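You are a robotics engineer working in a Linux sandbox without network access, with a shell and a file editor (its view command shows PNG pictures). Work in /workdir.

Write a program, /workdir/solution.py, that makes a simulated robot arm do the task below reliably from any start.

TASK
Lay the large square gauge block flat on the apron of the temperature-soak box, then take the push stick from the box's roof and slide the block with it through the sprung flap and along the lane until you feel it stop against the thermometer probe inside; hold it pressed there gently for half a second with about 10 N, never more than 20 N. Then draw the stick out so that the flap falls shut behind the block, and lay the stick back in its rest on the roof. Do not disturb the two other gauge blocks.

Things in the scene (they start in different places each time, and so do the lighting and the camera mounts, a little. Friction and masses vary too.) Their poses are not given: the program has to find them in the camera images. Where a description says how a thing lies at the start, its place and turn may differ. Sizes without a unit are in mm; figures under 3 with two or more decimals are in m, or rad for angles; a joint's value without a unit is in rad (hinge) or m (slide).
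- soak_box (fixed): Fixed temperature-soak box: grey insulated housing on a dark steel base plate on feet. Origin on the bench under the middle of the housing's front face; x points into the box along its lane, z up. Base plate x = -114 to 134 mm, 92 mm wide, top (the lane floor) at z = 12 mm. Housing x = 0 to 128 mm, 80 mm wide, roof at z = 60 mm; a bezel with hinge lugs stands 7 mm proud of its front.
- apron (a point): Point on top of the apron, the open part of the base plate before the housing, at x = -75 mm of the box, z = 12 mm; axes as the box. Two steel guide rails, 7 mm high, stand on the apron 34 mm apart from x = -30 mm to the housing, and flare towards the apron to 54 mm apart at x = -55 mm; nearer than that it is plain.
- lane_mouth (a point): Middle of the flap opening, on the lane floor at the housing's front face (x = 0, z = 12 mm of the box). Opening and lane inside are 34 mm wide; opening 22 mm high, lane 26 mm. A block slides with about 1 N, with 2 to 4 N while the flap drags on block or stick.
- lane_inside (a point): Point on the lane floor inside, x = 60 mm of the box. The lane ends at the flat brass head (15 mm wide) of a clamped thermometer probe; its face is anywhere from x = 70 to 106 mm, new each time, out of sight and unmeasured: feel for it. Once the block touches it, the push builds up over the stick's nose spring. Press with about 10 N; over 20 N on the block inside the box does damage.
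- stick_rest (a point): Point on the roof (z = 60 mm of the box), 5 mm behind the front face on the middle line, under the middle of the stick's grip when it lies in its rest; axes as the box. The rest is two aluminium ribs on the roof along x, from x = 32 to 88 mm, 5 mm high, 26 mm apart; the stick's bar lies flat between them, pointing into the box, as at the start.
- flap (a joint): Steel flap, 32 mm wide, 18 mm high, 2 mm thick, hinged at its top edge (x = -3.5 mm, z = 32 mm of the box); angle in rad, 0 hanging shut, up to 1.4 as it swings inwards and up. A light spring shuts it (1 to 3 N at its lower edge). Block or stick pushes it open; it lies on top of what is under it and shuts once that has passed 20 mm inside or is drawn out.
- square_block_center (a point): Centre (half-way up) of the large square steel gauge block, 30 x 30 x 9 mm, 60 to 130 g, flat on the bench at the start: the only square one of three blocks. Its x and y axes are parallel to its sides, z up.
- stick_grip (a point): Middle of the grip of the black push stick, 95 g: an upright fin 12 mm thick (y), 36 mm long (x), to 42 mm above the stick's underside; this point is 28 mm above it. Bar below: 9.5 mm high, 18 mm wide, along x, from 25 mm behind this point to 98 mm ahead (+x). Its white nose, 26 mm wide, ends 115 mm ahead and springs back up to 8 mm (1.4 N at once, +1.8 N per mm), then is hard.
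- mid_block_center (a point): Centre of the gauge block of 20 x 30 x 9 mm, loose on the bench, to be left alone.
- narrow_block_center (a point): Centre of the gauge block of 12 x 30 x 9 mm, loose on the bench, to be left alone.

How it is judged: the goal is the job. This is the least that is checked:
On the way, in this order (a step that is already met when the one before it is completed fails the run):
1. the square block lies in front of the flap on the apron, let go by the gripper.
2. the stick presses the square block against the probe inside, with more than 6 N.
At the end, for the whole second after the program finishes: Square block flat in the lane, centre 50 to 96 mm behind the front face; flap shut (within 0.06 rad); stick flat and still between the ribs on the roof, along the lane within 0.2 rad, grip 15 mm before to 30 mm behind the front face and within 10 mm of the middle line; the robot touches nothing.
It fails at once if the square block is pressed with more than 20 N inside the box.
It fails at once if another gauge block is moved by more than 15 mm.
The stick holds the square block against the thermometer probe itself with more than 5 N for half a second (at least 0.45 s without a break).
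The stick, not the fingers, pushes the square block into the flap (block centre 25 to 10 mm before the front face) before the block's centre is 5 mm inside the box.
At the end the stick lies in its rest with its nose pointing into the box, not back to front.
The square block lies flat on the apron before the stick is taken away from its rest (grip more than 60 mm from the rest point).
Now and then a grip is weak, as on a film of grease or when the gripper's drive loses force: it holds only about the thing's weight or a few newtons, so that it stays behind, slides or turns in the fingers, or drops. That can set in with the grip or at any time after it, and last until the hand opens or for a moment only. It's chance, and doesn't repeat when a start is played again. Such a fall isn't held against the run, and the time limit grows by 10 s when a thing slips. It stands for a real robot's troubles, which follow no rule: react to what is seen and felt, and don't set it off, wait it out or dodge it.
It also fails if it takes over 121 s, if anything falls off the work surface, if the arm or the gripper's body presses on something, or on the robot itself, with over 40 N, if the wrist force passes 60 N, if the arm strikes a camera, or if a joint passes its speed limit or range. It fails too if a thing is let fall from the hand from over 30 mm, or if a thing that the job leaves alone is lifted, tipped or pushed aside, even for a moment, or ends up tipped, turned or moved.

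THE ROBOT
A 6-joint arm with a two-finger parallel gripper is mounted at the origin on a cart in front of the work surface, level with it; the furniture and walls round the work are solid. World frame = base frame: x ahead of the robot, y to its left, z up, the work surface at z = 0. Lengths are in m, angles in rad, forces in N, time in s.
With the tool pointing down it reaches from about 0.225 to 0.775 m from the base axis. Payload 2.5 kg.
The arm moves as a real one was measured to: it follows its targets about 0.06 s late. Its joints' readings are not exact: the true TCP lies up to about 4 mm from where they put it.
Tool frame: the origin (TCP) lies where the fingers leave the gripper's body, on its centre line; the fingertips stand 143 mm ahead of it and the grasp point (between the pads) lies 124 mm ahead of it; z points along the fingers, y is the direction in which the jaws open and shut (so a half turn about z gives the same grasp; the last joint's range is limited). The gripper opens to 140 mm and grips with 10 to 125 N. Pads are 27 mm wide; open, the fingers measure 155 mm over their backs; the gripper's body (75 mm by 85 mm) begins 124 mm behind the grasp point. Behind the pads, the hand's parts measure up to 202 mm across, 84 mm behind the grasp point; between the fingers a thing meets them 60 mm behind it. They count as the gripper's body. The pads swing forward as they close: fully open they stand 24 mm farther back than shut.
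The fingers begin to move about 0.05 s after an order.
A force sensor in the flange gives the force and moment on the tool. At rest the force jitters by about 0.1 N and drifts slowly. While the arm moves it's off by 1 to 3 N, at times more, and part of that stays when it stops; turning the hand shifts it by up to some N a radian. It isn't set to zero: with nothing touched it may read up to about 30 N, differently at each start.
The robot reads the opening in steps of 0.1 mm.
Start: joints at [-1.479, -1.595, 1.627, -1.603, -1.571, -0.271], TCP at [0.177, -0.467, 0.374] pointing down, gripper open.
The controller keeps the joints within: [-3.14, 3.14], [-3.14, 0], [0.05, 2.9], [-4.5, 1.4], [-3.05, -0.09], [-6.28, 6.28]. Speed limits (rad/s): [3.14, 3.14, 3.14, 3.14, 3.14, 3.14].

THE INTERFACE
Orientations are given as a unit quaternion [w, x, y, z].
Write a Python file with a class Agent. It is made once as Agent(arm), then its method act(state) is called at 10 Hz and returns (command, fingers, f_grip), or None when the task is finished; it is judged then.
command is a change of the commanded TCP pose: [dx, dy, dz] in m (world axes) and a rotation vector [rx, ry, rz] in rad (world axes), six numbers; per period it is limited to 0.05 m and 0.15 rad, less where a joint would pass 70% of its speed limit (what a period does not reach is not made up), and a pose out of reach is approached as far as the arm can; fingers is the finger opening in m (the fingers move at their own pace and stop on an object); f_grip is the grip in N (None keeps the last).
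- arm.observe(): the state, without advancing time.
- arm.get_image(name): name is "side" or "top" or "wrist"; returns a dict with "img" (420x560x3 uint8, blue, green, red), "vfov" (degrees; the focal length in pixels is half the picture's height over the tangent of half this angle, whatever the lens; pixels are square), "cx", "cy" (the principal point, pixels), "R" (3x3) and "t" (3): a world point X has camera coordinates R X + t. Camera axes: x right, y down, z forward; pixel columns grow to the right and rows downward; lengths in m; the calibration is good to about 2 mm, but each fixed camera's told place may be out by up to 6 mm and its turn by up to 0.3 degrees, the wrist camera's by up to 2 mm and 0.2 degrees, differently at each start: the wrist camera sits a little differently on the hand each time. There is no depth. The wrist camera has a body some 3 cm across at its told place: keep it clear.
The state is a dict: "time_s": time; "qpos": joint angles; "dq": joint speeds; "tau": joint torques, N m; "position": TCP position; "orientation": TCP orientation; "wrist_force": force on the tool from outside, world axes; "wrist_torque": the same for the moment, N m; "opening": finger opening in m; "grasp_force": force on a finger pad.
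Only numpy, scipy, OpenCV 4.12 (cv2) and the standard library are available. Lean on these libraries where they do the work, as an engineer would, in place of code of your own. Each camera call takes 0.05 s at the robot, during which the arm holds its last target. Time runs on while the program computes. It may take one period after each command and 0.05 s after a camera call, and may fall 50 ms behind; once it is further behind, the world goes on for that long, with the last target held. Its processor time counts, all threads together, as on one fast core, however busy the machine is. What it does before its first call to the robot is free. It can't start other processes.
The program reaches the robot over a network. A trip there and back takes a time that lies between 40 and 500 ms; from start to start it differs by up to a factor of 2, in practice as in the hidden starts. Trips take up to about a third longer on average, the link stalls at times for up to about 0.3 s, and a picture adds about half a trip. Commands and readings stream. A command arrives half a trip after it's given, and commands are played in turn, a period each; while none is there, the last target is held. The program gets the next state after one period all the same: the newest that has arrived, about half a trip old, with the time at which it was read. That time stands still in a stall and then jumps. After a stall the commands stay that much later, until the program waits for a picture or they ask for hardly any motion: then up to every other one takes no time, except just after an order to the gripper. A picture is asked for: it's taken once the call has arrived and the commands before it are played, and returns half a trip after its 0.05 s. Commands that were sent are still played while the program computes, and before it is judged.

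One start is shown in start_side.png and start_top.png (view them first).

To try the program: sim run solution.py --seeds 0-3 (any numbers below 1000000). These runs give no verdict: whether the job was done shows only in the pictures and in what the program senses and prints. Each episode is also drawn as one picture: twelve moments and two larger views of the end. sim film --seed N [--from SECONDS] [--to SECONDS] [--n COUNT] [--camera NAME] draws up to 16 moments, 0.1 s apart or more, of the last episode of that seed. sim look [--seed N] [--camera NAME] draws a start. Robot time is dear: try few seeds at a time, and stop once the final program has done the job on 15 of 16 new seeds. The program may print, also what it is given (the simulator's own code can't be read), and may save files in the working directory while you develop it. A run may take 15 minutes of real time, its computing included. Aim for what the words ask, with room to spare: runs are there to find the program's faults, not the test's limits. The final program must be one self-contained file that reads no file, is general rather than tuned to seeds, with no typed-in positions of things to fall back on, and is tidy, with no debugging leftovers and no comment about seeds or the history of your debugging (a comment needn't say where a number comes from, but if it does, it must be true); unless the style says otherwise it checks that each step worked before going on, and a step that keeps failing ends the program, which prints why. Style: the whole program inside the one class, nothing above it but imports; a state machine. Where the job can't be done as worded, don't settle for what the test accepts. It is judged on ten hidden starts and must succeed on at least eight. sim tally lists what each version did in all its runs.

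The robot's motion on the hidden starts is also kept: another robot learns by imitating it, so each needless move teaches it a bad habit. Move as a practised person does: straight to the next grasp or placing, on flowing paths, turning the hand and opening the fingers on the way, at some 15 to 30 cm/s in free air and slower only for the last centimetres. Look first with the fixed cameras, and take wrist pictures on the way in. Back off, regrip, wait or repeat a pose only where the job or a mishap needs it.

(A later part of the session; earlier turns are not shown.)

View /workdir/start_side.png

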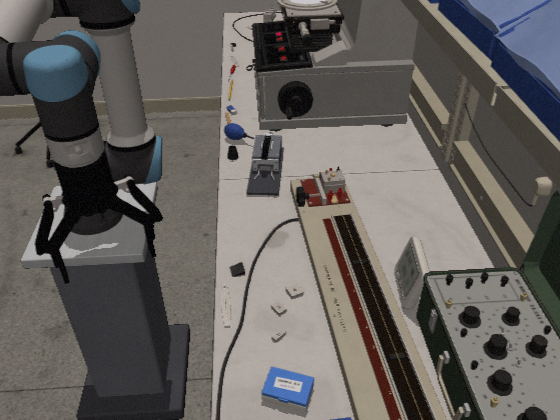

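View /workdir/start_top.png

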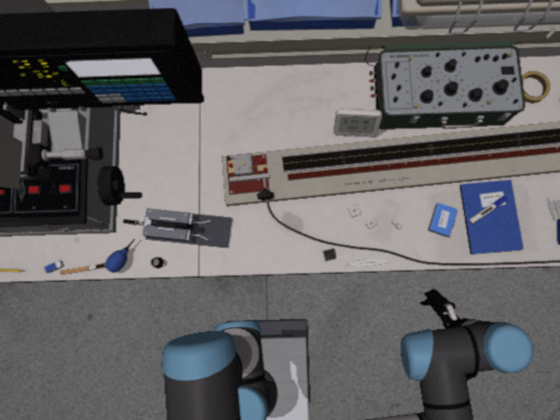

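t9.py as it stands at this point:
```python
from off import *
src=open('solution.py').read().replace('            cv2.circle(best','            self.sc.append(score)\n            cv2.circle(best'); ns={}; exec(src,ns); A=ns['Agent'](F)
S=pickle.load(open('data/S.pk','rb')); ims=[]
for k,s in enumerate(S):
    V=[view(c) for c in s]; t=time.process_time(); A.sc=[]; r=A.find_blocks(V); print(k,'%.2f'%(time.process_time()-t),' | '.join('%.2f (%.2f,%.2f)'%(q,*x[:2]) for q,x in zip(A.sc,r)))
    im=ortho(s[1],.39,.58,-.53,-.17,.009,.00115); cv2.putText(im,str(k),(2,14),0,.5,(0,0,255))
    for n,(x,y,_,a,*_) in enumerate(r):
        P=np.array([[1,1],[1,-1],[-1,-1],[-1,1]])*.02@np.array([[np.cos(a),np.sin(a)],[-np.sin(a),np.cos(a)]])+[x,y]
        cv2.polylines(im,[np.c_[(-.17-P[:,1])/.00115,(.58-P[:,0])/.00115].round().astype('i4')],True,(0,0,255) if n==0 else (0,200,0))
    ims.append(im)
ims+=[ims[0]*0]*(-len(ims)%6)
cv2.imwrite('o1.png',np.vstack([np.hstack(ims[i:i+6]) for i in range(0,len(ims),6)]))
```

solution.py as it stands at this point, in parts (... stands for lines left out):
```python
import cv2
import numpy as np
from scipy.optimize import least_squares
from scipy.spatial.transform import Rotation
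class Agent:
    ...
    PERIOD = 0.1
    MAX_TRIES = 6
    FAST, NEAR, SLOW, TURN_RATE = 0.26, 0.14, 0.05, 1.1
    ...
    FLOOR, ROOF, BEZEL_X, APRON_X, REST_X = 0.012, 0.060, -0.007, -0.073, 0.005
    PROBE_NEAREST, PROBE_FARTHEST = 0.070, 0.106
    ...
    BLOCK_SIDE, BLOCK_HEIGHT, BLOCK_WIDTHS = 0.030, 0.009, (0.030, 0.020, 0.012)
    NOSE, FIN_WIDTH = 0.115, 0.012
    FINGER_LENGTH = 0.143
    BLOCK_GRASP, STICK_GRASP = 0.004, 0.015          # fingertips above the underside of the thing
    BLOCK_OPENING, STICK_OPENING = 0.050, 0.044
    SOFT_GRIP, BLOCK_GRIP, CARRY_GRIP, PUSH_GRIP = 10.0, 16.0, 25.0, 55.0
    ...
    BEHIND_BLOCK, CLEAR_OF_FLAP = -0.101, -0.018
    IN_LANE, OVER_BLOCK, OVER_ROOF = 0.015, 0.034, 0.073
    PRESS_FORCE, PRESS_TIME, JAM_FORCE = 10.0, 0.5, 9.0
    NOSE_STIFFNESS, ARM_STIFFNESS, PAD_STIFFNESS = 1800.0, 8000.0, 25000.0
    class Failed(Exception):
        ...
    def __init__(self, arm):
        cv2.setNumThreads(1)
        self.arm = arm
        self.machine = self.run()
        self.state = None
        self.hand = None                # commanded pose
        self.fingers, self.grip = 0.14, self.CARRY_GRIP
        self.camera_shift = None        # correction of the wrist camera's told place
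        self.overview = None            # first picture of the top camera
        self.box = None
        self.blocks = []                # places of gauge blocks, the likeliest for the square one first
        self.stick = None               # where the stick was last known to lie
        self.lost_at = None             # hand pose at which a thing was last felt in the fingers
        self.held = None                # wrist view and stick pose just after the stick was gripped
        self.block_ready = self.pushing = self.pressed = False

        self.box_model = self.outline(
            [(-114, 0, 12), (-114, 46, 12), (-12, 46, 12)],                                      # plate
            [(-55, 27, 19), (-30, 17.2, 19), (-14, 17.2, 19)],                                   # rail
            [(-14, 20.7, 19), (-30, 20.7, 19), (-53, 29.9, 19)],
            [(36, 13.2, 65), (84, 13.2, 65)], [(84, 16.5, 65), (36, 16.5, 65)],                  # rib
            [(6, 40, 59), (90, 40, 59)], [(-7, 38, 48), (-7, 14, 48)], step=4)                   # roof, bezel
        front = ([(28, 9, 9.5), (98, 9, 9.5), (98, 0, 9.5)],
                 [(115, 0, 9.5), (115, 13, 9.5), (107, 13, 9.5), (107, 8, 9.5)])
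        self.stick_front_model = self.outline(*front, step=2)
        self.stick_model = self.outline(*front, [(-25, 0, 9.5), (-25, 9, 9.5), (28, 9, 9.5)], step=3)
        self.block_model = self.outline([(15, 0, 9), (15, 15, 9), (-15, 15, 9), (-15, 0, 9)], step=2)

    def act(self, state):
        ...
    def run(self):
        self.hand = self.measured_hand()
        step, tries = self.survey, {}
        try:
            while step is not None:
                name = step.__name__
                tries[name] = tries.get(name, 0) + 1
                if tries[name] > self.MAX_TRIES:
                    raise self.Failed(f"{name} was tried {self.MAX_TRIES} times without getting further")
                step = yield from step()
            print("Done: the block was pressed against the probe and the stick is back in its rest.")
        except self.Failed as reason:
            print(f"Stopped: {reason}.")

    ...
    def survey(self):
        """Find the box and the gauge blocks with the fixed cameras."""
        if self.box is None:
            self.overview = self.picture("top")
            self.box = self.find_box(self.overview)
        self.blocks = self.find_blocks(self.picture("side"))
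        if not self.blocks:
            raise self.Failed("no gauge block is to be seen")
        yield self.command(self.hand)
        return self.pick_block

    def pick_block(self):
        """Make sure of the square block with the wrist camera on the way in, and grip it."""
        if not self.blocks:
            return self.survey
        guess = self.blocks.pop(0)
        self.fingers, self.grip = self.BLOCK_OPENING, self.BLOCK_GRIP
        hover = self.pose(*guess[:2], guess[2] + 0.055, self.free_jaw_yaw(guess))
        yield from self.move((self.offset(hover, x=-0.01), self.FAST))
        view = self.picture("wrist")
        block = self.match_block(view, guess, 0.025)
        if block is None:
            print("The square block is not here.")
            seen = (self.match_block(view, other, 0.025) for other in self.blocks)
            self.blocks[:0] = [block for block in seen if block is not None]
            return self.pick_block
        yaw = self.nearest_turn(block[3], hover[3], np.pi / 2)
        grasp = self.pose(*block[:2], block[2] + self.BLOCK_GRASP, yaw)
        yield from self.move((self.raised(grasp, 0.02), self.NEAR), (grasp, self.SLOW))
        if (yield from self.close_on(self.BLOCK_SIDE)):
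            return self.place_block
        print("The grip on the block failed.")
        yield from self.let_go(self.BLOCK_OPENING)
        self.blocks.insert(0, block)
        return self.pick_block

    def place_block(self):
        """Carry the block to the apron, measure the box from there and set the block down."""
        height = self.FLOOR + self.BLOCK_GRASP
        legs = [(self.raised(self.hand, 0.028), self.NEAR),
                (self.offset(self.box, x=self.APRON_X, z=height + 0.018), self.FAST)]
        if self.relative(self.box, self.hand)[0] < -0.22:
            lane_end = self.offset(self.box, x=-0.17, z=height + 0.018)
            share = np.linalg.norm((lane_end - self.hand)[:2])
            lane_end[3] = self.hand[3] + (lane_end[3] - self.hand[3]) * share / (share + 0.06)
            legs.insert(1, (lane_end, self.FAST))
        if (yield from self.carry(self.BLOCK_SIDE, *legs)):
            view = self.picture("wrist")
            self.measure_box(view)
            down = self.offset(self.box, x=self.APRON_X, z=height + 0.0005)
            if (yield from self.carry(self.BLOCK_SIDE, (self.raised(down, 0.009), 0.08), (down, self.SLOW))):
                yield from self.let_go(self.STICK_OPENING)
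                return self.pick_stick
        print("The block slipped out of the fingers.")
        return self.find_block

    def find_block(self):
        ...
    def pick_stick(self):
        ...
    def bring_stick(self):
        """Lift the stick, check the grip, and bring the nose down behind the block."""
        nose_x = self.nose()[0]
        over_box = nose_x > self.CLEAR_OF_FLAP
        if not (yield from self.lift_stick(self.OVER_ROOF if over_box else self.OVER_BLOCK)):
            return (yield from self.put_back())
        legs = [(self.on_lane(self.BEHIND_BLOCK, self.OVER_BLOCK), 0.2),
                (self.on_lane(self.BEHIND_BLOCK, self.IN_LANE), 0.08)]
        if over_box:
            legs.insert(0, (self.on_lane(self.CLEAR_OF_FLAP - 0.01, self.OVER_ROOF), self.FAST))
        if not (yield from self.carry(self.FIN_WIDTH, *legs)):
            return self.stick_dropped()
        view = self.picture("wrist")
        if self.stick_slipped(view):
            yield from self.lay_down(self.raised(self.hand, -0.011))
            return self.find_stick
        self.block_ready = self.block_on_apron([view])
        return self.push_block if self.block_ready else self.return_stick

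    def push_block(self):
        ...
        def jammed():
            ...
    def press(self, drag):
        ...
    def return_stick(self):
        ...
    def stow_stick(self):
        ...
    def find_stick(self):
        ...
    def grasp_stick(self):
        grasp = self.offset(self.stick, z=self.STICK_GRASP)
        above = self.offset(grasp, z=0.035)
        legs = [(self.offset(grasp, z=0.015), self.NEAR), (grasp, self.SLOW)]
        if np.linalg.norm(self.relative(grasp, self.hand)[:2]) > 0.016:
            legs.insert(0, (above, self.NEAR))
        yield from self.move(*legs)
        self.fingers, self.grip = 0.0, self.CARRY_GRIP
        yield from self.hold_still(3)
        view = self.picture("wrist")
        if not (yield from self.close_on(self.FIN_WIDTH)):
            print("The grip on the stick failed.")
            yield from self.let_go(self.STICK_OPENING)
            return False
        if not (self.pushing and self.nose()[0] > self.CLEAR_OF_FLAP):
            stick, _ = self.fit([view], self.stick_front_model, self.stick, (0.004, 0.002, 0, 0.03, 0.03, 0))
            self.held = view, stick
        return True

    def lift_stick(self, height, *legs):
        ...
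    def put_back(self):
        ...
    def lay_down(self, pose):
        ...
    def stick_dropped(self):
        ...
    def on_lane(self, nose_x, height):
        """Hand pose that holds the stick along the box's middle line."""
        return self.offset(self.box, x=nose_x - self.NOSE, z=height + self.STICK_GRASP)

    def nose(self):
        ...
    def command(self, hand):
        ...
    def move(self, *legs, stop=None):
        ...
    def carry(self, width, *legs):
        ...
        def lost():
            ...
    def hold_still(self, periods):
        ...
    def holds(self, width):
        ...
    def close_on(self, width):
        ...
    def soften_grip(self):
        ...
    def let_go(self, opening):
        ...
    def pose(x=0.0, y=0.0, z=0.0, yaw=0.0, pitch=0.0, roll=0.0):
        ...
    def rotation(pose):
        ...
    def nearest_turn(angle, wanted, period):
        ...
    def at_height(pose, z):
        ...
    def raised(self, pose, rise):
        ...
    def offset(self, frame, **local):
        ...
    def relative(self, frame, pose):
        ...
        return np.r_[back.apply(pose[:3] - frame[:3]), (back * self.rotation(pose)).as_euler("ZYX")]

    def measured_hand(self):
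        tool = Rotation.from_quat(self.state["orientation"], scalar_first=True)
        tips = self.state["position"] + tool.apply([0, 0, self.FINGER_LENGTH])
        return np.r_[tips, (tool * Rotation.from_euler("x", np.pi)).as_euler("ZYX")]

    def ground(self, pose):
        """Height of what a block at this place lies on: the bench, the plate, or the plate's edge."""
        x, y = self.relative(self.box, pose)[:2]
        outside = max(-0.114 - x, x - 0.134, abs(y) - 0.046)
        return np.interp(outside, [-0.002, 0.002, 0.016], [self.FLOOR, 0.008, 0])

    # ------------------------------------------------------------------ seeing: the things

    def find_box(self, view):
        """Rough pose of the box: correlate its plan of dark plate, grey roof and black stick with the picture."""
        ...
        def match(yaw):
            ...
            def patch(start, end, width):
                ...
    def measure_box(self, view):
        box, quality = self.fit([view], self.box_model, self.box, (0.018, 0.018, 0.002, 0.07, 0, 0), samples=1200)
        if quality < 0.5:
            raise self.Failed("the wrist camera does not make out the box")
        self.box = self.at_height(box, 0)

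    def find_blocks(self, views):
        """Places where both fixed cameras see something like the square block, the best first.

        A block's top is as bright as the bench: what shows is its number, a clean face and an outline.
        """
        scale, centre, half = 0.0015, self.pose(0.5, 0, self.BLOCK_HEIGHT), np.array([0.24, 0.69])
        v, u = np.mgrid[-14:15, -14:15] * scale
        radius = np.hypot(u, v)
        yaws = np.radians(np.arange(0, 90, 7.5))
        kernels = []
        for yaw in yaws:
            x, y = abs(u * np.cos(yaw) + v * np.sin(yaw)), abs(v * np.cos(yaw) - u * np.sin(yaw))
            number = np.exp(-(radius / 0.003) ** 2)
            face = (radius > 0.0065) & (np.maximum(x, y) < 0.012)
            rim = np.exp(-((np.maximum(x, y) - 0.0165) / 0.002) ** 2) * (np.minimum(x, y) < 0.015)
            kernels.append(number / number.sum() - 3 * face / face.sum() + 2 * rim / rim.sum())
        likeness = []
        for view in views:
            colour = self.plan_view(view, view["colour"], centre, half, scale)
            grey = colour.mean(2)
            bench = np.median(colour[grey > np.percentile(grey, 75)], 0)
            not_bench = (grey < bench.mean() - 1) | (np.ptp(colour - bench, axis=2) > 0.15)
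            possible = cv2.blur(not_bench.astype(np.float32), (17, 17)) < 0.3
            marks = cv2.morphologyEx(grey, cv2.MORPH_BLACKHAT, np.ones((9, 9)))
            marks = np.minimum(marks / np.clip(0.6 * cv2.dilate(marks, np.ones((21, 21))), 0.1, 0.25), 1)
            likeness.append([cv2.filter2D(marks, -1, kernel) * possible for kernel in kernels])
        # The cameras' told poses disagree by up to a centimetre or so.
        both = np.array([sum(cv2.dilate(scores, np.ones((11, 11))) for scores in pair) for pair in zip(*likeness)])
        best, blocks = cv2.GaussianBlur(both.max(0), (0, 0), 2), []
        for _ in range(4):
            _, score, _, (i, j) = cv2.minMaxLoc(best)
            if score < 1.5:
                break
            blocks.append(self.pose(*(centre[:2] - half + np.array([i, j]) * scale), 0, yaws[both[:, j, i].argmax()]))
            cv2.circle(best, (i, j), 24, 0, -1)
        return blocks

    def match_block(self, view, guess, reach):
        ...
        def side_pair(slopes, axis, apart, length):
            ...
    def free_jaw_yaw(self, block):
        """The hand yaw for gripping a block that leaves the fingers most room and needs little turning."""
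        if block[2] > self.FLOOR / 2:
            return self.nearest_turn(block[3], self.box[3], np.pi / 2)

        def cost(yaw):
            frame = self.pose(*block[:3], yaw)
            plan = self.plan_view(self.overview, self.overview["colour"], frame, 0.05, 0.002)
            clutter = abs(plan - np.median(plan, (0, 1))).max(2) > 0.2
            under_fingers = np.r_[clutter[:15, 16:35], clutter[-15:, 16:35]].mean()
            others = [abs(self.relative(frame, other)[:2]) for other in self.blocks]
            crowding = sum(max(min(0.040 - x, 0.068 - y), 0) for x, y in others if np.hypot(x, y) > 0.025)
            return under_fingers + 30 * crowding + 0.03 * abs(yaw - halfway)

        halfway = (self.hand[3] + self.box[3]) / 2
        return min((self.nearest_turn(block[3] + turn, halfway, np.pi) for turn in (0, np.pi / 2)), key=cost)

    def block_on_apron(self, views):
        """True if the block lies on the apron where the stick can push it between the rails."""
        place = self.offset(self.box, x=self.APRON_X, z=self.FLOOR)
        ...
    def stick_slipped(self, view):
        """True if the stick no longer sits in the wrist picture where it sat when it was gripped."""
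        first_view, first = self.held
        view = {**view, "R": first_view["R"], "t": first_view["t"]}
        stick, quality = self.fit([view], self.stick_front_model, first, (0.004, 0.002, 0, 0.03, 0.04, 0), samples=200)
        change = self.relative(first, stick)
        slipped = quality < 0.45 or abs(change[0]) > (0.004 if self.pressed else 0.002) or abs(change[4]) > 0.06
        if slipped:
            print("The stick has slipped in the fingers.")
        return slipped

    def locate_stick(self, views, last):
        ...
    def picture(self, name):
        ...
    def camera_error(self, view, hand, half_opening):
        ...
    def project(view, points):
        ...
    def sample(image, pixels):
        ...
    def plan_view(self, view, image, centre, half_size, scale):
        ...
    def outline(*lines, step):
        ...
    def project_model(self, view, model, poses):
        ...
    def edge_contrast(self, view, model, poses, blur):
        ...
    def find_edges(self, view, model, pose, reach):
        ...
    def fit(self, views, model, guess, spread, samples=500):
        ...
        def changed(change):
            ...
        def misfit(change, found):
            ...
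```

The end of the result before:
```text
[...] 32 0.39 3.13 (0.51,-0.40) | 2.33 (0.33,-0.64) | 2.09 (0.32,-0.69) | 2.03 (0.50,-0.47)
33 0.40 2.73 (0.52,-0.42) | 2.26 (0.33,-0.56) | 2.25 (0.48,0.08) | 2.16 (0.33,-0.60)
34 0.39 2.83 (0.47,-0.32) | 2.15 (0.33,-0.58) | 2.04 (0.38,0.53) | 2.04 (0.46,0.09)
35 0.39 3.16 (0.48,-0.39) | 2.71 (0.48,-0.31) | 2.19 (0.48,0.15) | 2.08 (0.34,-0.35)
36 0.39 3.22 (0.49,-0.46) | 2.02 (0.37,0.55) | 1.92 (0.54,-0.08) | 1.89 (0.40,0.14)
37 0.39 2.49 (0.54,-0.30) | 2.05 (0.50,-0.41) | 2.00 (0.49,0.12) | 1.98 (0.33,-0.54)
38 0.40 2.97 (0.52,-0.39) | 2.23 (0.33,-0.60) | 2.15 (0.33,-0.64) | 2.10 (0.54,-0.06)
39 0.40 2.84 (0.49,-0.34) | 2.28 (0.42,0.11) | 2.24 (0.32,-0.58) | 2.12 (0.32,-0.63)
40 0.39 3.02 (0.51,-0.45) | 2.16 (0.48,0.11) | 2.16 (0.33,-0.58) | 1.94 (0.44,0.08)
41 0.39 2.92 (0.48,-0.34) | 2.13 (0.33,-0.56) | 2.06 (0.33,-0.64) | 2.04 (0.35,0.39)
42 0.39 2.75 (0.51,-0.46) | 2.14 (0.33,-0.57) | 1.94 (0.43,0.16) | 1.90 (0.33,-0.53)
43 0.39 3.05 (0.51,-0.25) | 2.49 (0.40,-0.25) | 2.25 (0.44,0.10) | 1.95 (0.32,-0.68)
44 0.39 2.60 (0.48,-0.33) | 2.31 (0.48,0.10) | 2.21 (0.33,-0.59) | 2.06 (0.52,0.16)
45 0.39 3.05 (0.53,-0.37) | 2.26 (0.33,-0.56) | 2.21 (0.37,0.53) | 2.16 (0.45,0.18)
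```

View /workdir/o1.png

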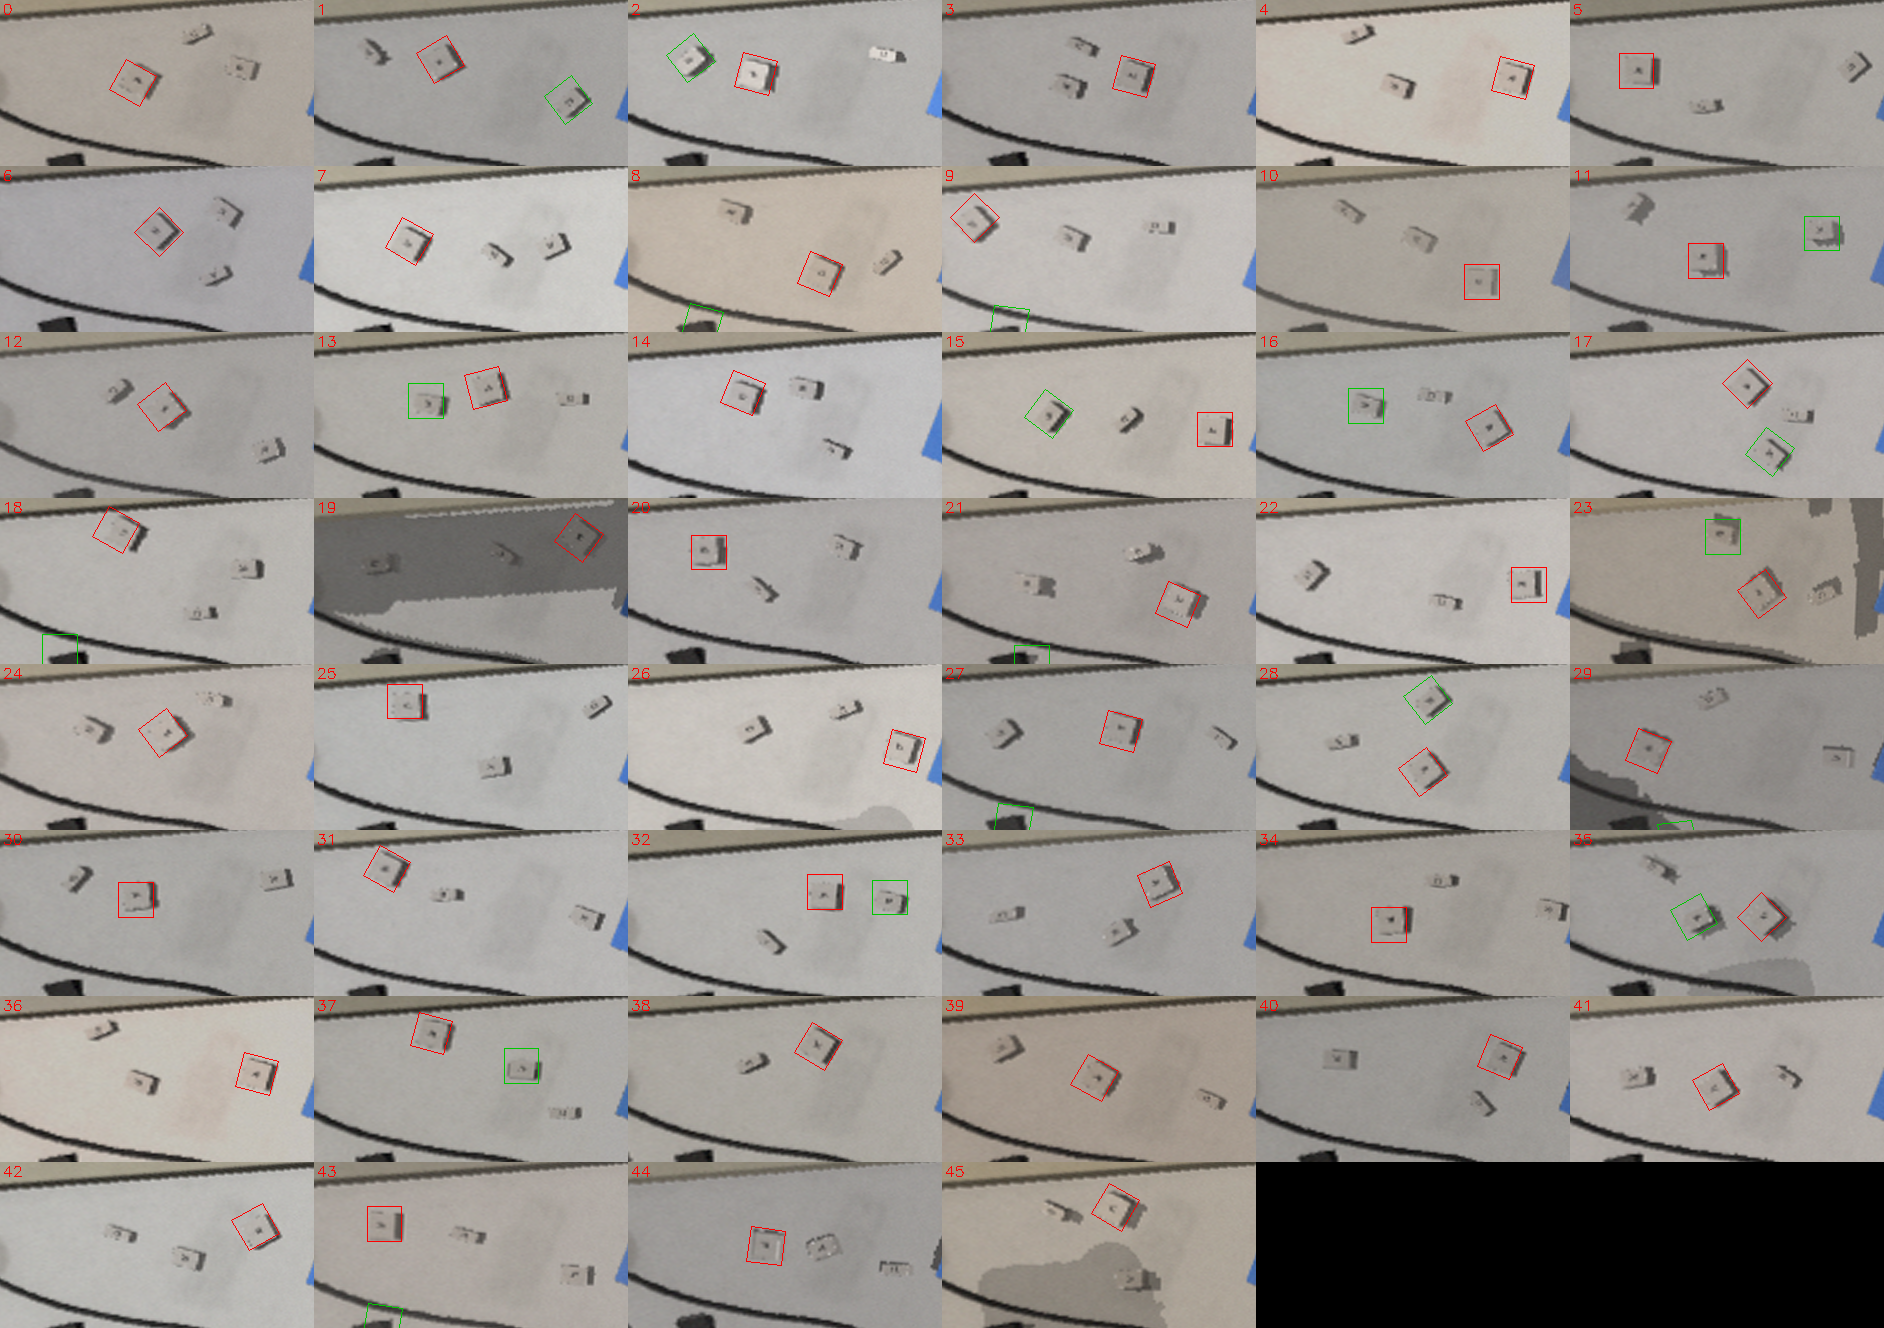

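```bash
cd /workdir; python3 - <<'E'
s=open('solution.py').read()
def R(a,b):
    global s
    assert s.count(a)==1,(s.count(a),a)
    s=s.replace(a,b)
R('''            possible = cv2.blur(not_bench.astype(np.float32), (17, 17)) < 0.3
            marks = cv2.morphologyEx(grey, cv2.MORPH_BLACKHAT, np.ones((9, 9)))
            marks = np.minimum(marks / np.clip(0.6 * cv2.dilate(marks, np.ones((21, 21))), 0.1, 0.25), 1)
            likeness.append([cv2.filter2D(marks, -1, kernel) * possible for kernel in kernels])
''','''            marks = cv2.morphologyEx(grey, cv2.MORPH_BLACKHAT, np.ones((9, 9)))
            marks = np.minimum(marks / np.clip(0.6 * cv2.dilate(marks, np.ones((21, 21))), 0.1, 0.25), 1)
            possible = np.clip(cv2.filter2D(marks, -1, number / number.sum()) / 0.25, 0, 1)
            possible[cv2.blur(not_bench.astype(np.float32), (17, 17)) > 0.3] = 0
            likeness.append([cv2.filter2D(marks, -1, kernel) * possible for kernel in kernels])
''')
R('''            number = np.exp(-(radius / 0.003) ** 2)
''','')
R('''        yaws = np.radians(np.arange(0, 90, 7.5))
''','''        number = np.exp(-(radius / 0.003) ** 2)
        yaws = np.radians(np.arange(0, 90, 7.5))
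''')
R('''        for _ in range(4):
            _, score, _, (i, j) = cv2.minMaxLoc(best)
            if score < 1.5:
                break
            blocks.append(self.pose(*(centre[:2] - half + np.array([i, j]) * scale), 0, yaws[both[:, j, i].argmax()]))
''','''        while best.max() > 1.6 and len(blocks) < 4:
            i, j = cv2.minMaxLoc(best)[3]
            block = self.pose(*(centre[:2] - half + np.array([i, j]) * scale), 0, yaws[both[:, j, i].argmax()])
            if self.beside_plate(block) > 0.02:
                blocks.append(block)
''')
R('''    def ground(self, pose):
        """Height of what a block at this place lies on: the bench, the plate, or the plate's edge."""
        x, y = self.relative(self.box, pose)[:2]
        outside = max(-0.114 - x, x - 0.134, abs(y) - 0.046)
        return np.interp(outside,''','''    def beside_plate(self, pose):
        """How far a place lies outside the box's base plate."""
        x, y = self.relative(self.box, pose)[:2]
        return max(-0.114 - x, x - 0.134, abs(y) - 0.046)

    def ground(self, pose):
        """Height of what a block at this place lies on: the bench, the plate, or the plate's edge."""
        return np.interp(self.beside_plate(pose),''')
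R('''        if self.box is None:
            self.overview = self.picture("top")
            self.box = self.find_box(self.overview)
        self.blocks = self.find_blocks(self.picture("side"))
        if not self.blocks:
            raise self.Failed("no gauge block is to be seen")
        yield self.command(self.hand)
''','''        if self.box is not None:
            yield from self.move((self.at_height(self.hand, 0.15), self.FAST), (self.home, self.FAST))
        self.overview = self.picture("top")
        if self.box is None:
            self.box = self.find_box(self.overview)
        self.blocks = self.find_blocks([self.overview, self.picture("side")])
        if not self.blocks:
            raise self.Failed("the square block is not to be seen")
''')
R('''"""Find the box and the gauge blocks with the fixed cameras."""''','''"""Find the box and the square block with the fixed cameras; if the block was lost, clear their view first."""''')
R("        self.hand = self.measured_hand()\n        step","        self.hand = self.home = self.measured_hand()\n        step")
R("        self.hand = None                # commanded pose","        self.hand = self.home = None    # commanded pose, and that at the start")
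R("# first picture of the top camera","# picture of the top camera")
R("# places of gauge blocks, the likeliest for the square one first","# places where the square block may lie, the likeliest first")
R('''        hover = self.pose(*guess[:2], guess[2] + 0.055, self.free_jaw_yaw(guess))
        yield from self.move((self.offset(hover, x=-0.01), self.FAST))
''','''        hover = self.offset(self.pose(*guess[:2], guess[2] + 0.06, self.free_jaw_yaw(guess)), x=-0.01)
        legs = [(hover, self.FAST)]
        if self.hand[2] < 0.15 and np.linalg.norm((hover - self.hand)[:2]) > 0.08:
            legs[:0] = [(self.at_height(pose, 0.13), self.FAST) for pose in (self.hand, hover)]
        elif self.hand[2] < 0.03:
            legs[:0] = [(self.raised(self.hand, 0.025), self.NEAR)]
        yield from self.move(*legs)
''')
a=s.index("            plan = self.plan_view(self.overview, self.overview[\"colour\"], frame, 0.05"); b=s.index("        halfway = (self.hand")
s=s[:a]+'''            plan = self.plan_view(self.overview, self.overview["colour"], frame, 0.056, 0.002)
            unlike_bench = abs(plan - np.median(plan, (0, 1))).max(2) > 0.2
            marks = cv2.morphologyEx(plan.mean(2), cv2.MORPH_BLACKHAT, np.ones((7, 7))) > 0.06
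            clutter = cv2.dilate((unlike_bench | marks).astype(np.uint8), np.ones((3, 3)))
            return np.r_[clutter[:15, 19:38], clutter[-15:, 19:38]].mean() + 0.03 * abs(yaw - halfway)

'''+s[b:]
R("frame = self.pose(*block[:3], yaw)","frame = self.pose(*block[:2], self.BLOCK_HEIGHT, yaw)")
R("(0.018, 0.018, 0.002, 0.07, 0, 0), samples=1200","(0.024, 0.024, 0.002, 0.08, 0, 0), samples=2000")
# sag and weak drive
R('''        view = self.picture("wrist")
        if self.stick_slipped(view):
            yield from self.lay_down(self.raised(self.hand, -0.011))
            return self.find_stick
''','''        view = self.picture("wrist")
        if self.stick_slipped(view):
            yield from self.lay_down(self.raised(self.hand, -0.011))
            return self.find_stick
        if self.state["wrist_force"][2] > hanging + 3:
            print("The stick has sagged onto the apron and is carried a little higher.")
            self.sag = 0.0025
''')
R('''        legs = [(self.on_lane(self.BEHIND_BLOCK, self.OVER_BLOCK), 0.2),''','''        hanging = self.state["wrist_force"][2]
        legs = [(self.on_lane(self.BEHIND_BLOCK, self.OVER_BLOCK), 0.2),''')
R("z=height + self.STICK_GRASP)","z=height + self.STICK_GRASP + self.sag)")
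R("        self.fingers, self.grip = 0.0, self.CARRY_GRIP\n","        self.fingers, self.grip, self.sag = 0.0, self.CARRY_GRIP, 0.0\n")
R("        self.block_ready = self.pushing","        self.sag = 0.0                  # how much lower than gripped the stick hangs\n        self.block_ready = self.pushing")
R('''        if slipped:
            print("The stick has slipped in the fingers.")
        return slipped''','''        if slipped or self.state["grasp_force"] < self.SOFT_GRIP:
            print("The stick has slipped in the fingers." if slipped else "The grip on the stick has lost its force.")
            return True
        return False''')
R('''"""True if the stick no longer sits in the wrist picture where it sat when it was gripped."""''','''"""True if the stick no longer sits in the wrist picture as when it was gripped, or the grip is slack."""''')
open('solution.py','w').write(s)
E
sed -i "s/self.sc.append(score)/self.sc+=[best.max()]*(len(blocks)-len(self.sc))/; s/t=time.process_time(); A.sc=\[\];/A.box=A.find_box(V[0]); t=time.process_time(); A.sc=[];/" t9.py
sed -i "s/^    for n,(x,y,_,a/    A.overview=V[0]; A.hand=A.measured_hand(); r[0][3]=A.free_jaw_yaw(r[0]); q=[A.offset(r[0],y=y) for y in(-.04,.04)]; cv2.line(im,*[(int((-.17-p[1])\/.00115),int((.58-p[0])\/.00115)) for p in q],(255,0,0))\n&/" t9.py; python3 t9.py
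```

View /workdir/o1.png

```text
0 0.45 2.99 (0.48,-0.32) | 2.00 (0.33,-0.62) | 1.98 (0.33,-0.67) | 1.96 (0.33,-0.55)
Traceback (most recent call last):
  File "/workdir/t9.py", line 7, in <module>
    A.overview=V[0]; A.hand=A.measured_hand(); r[0][3]=A.free_jaw_yaw(r[0]); q=[A.offset(r[0],y=y) for y in(-.04,.04)]; cv2.line(im,*[(int((-.17-p[1])/.00115),int((.58-p[0])/.00115)) for p in q],(255,0,0))
                            ~~~~~~~~~~~~~~~^^
  File "<string>", line 470, in measured_hand
TypeError: 'NoneType' object is not subscriptable
```

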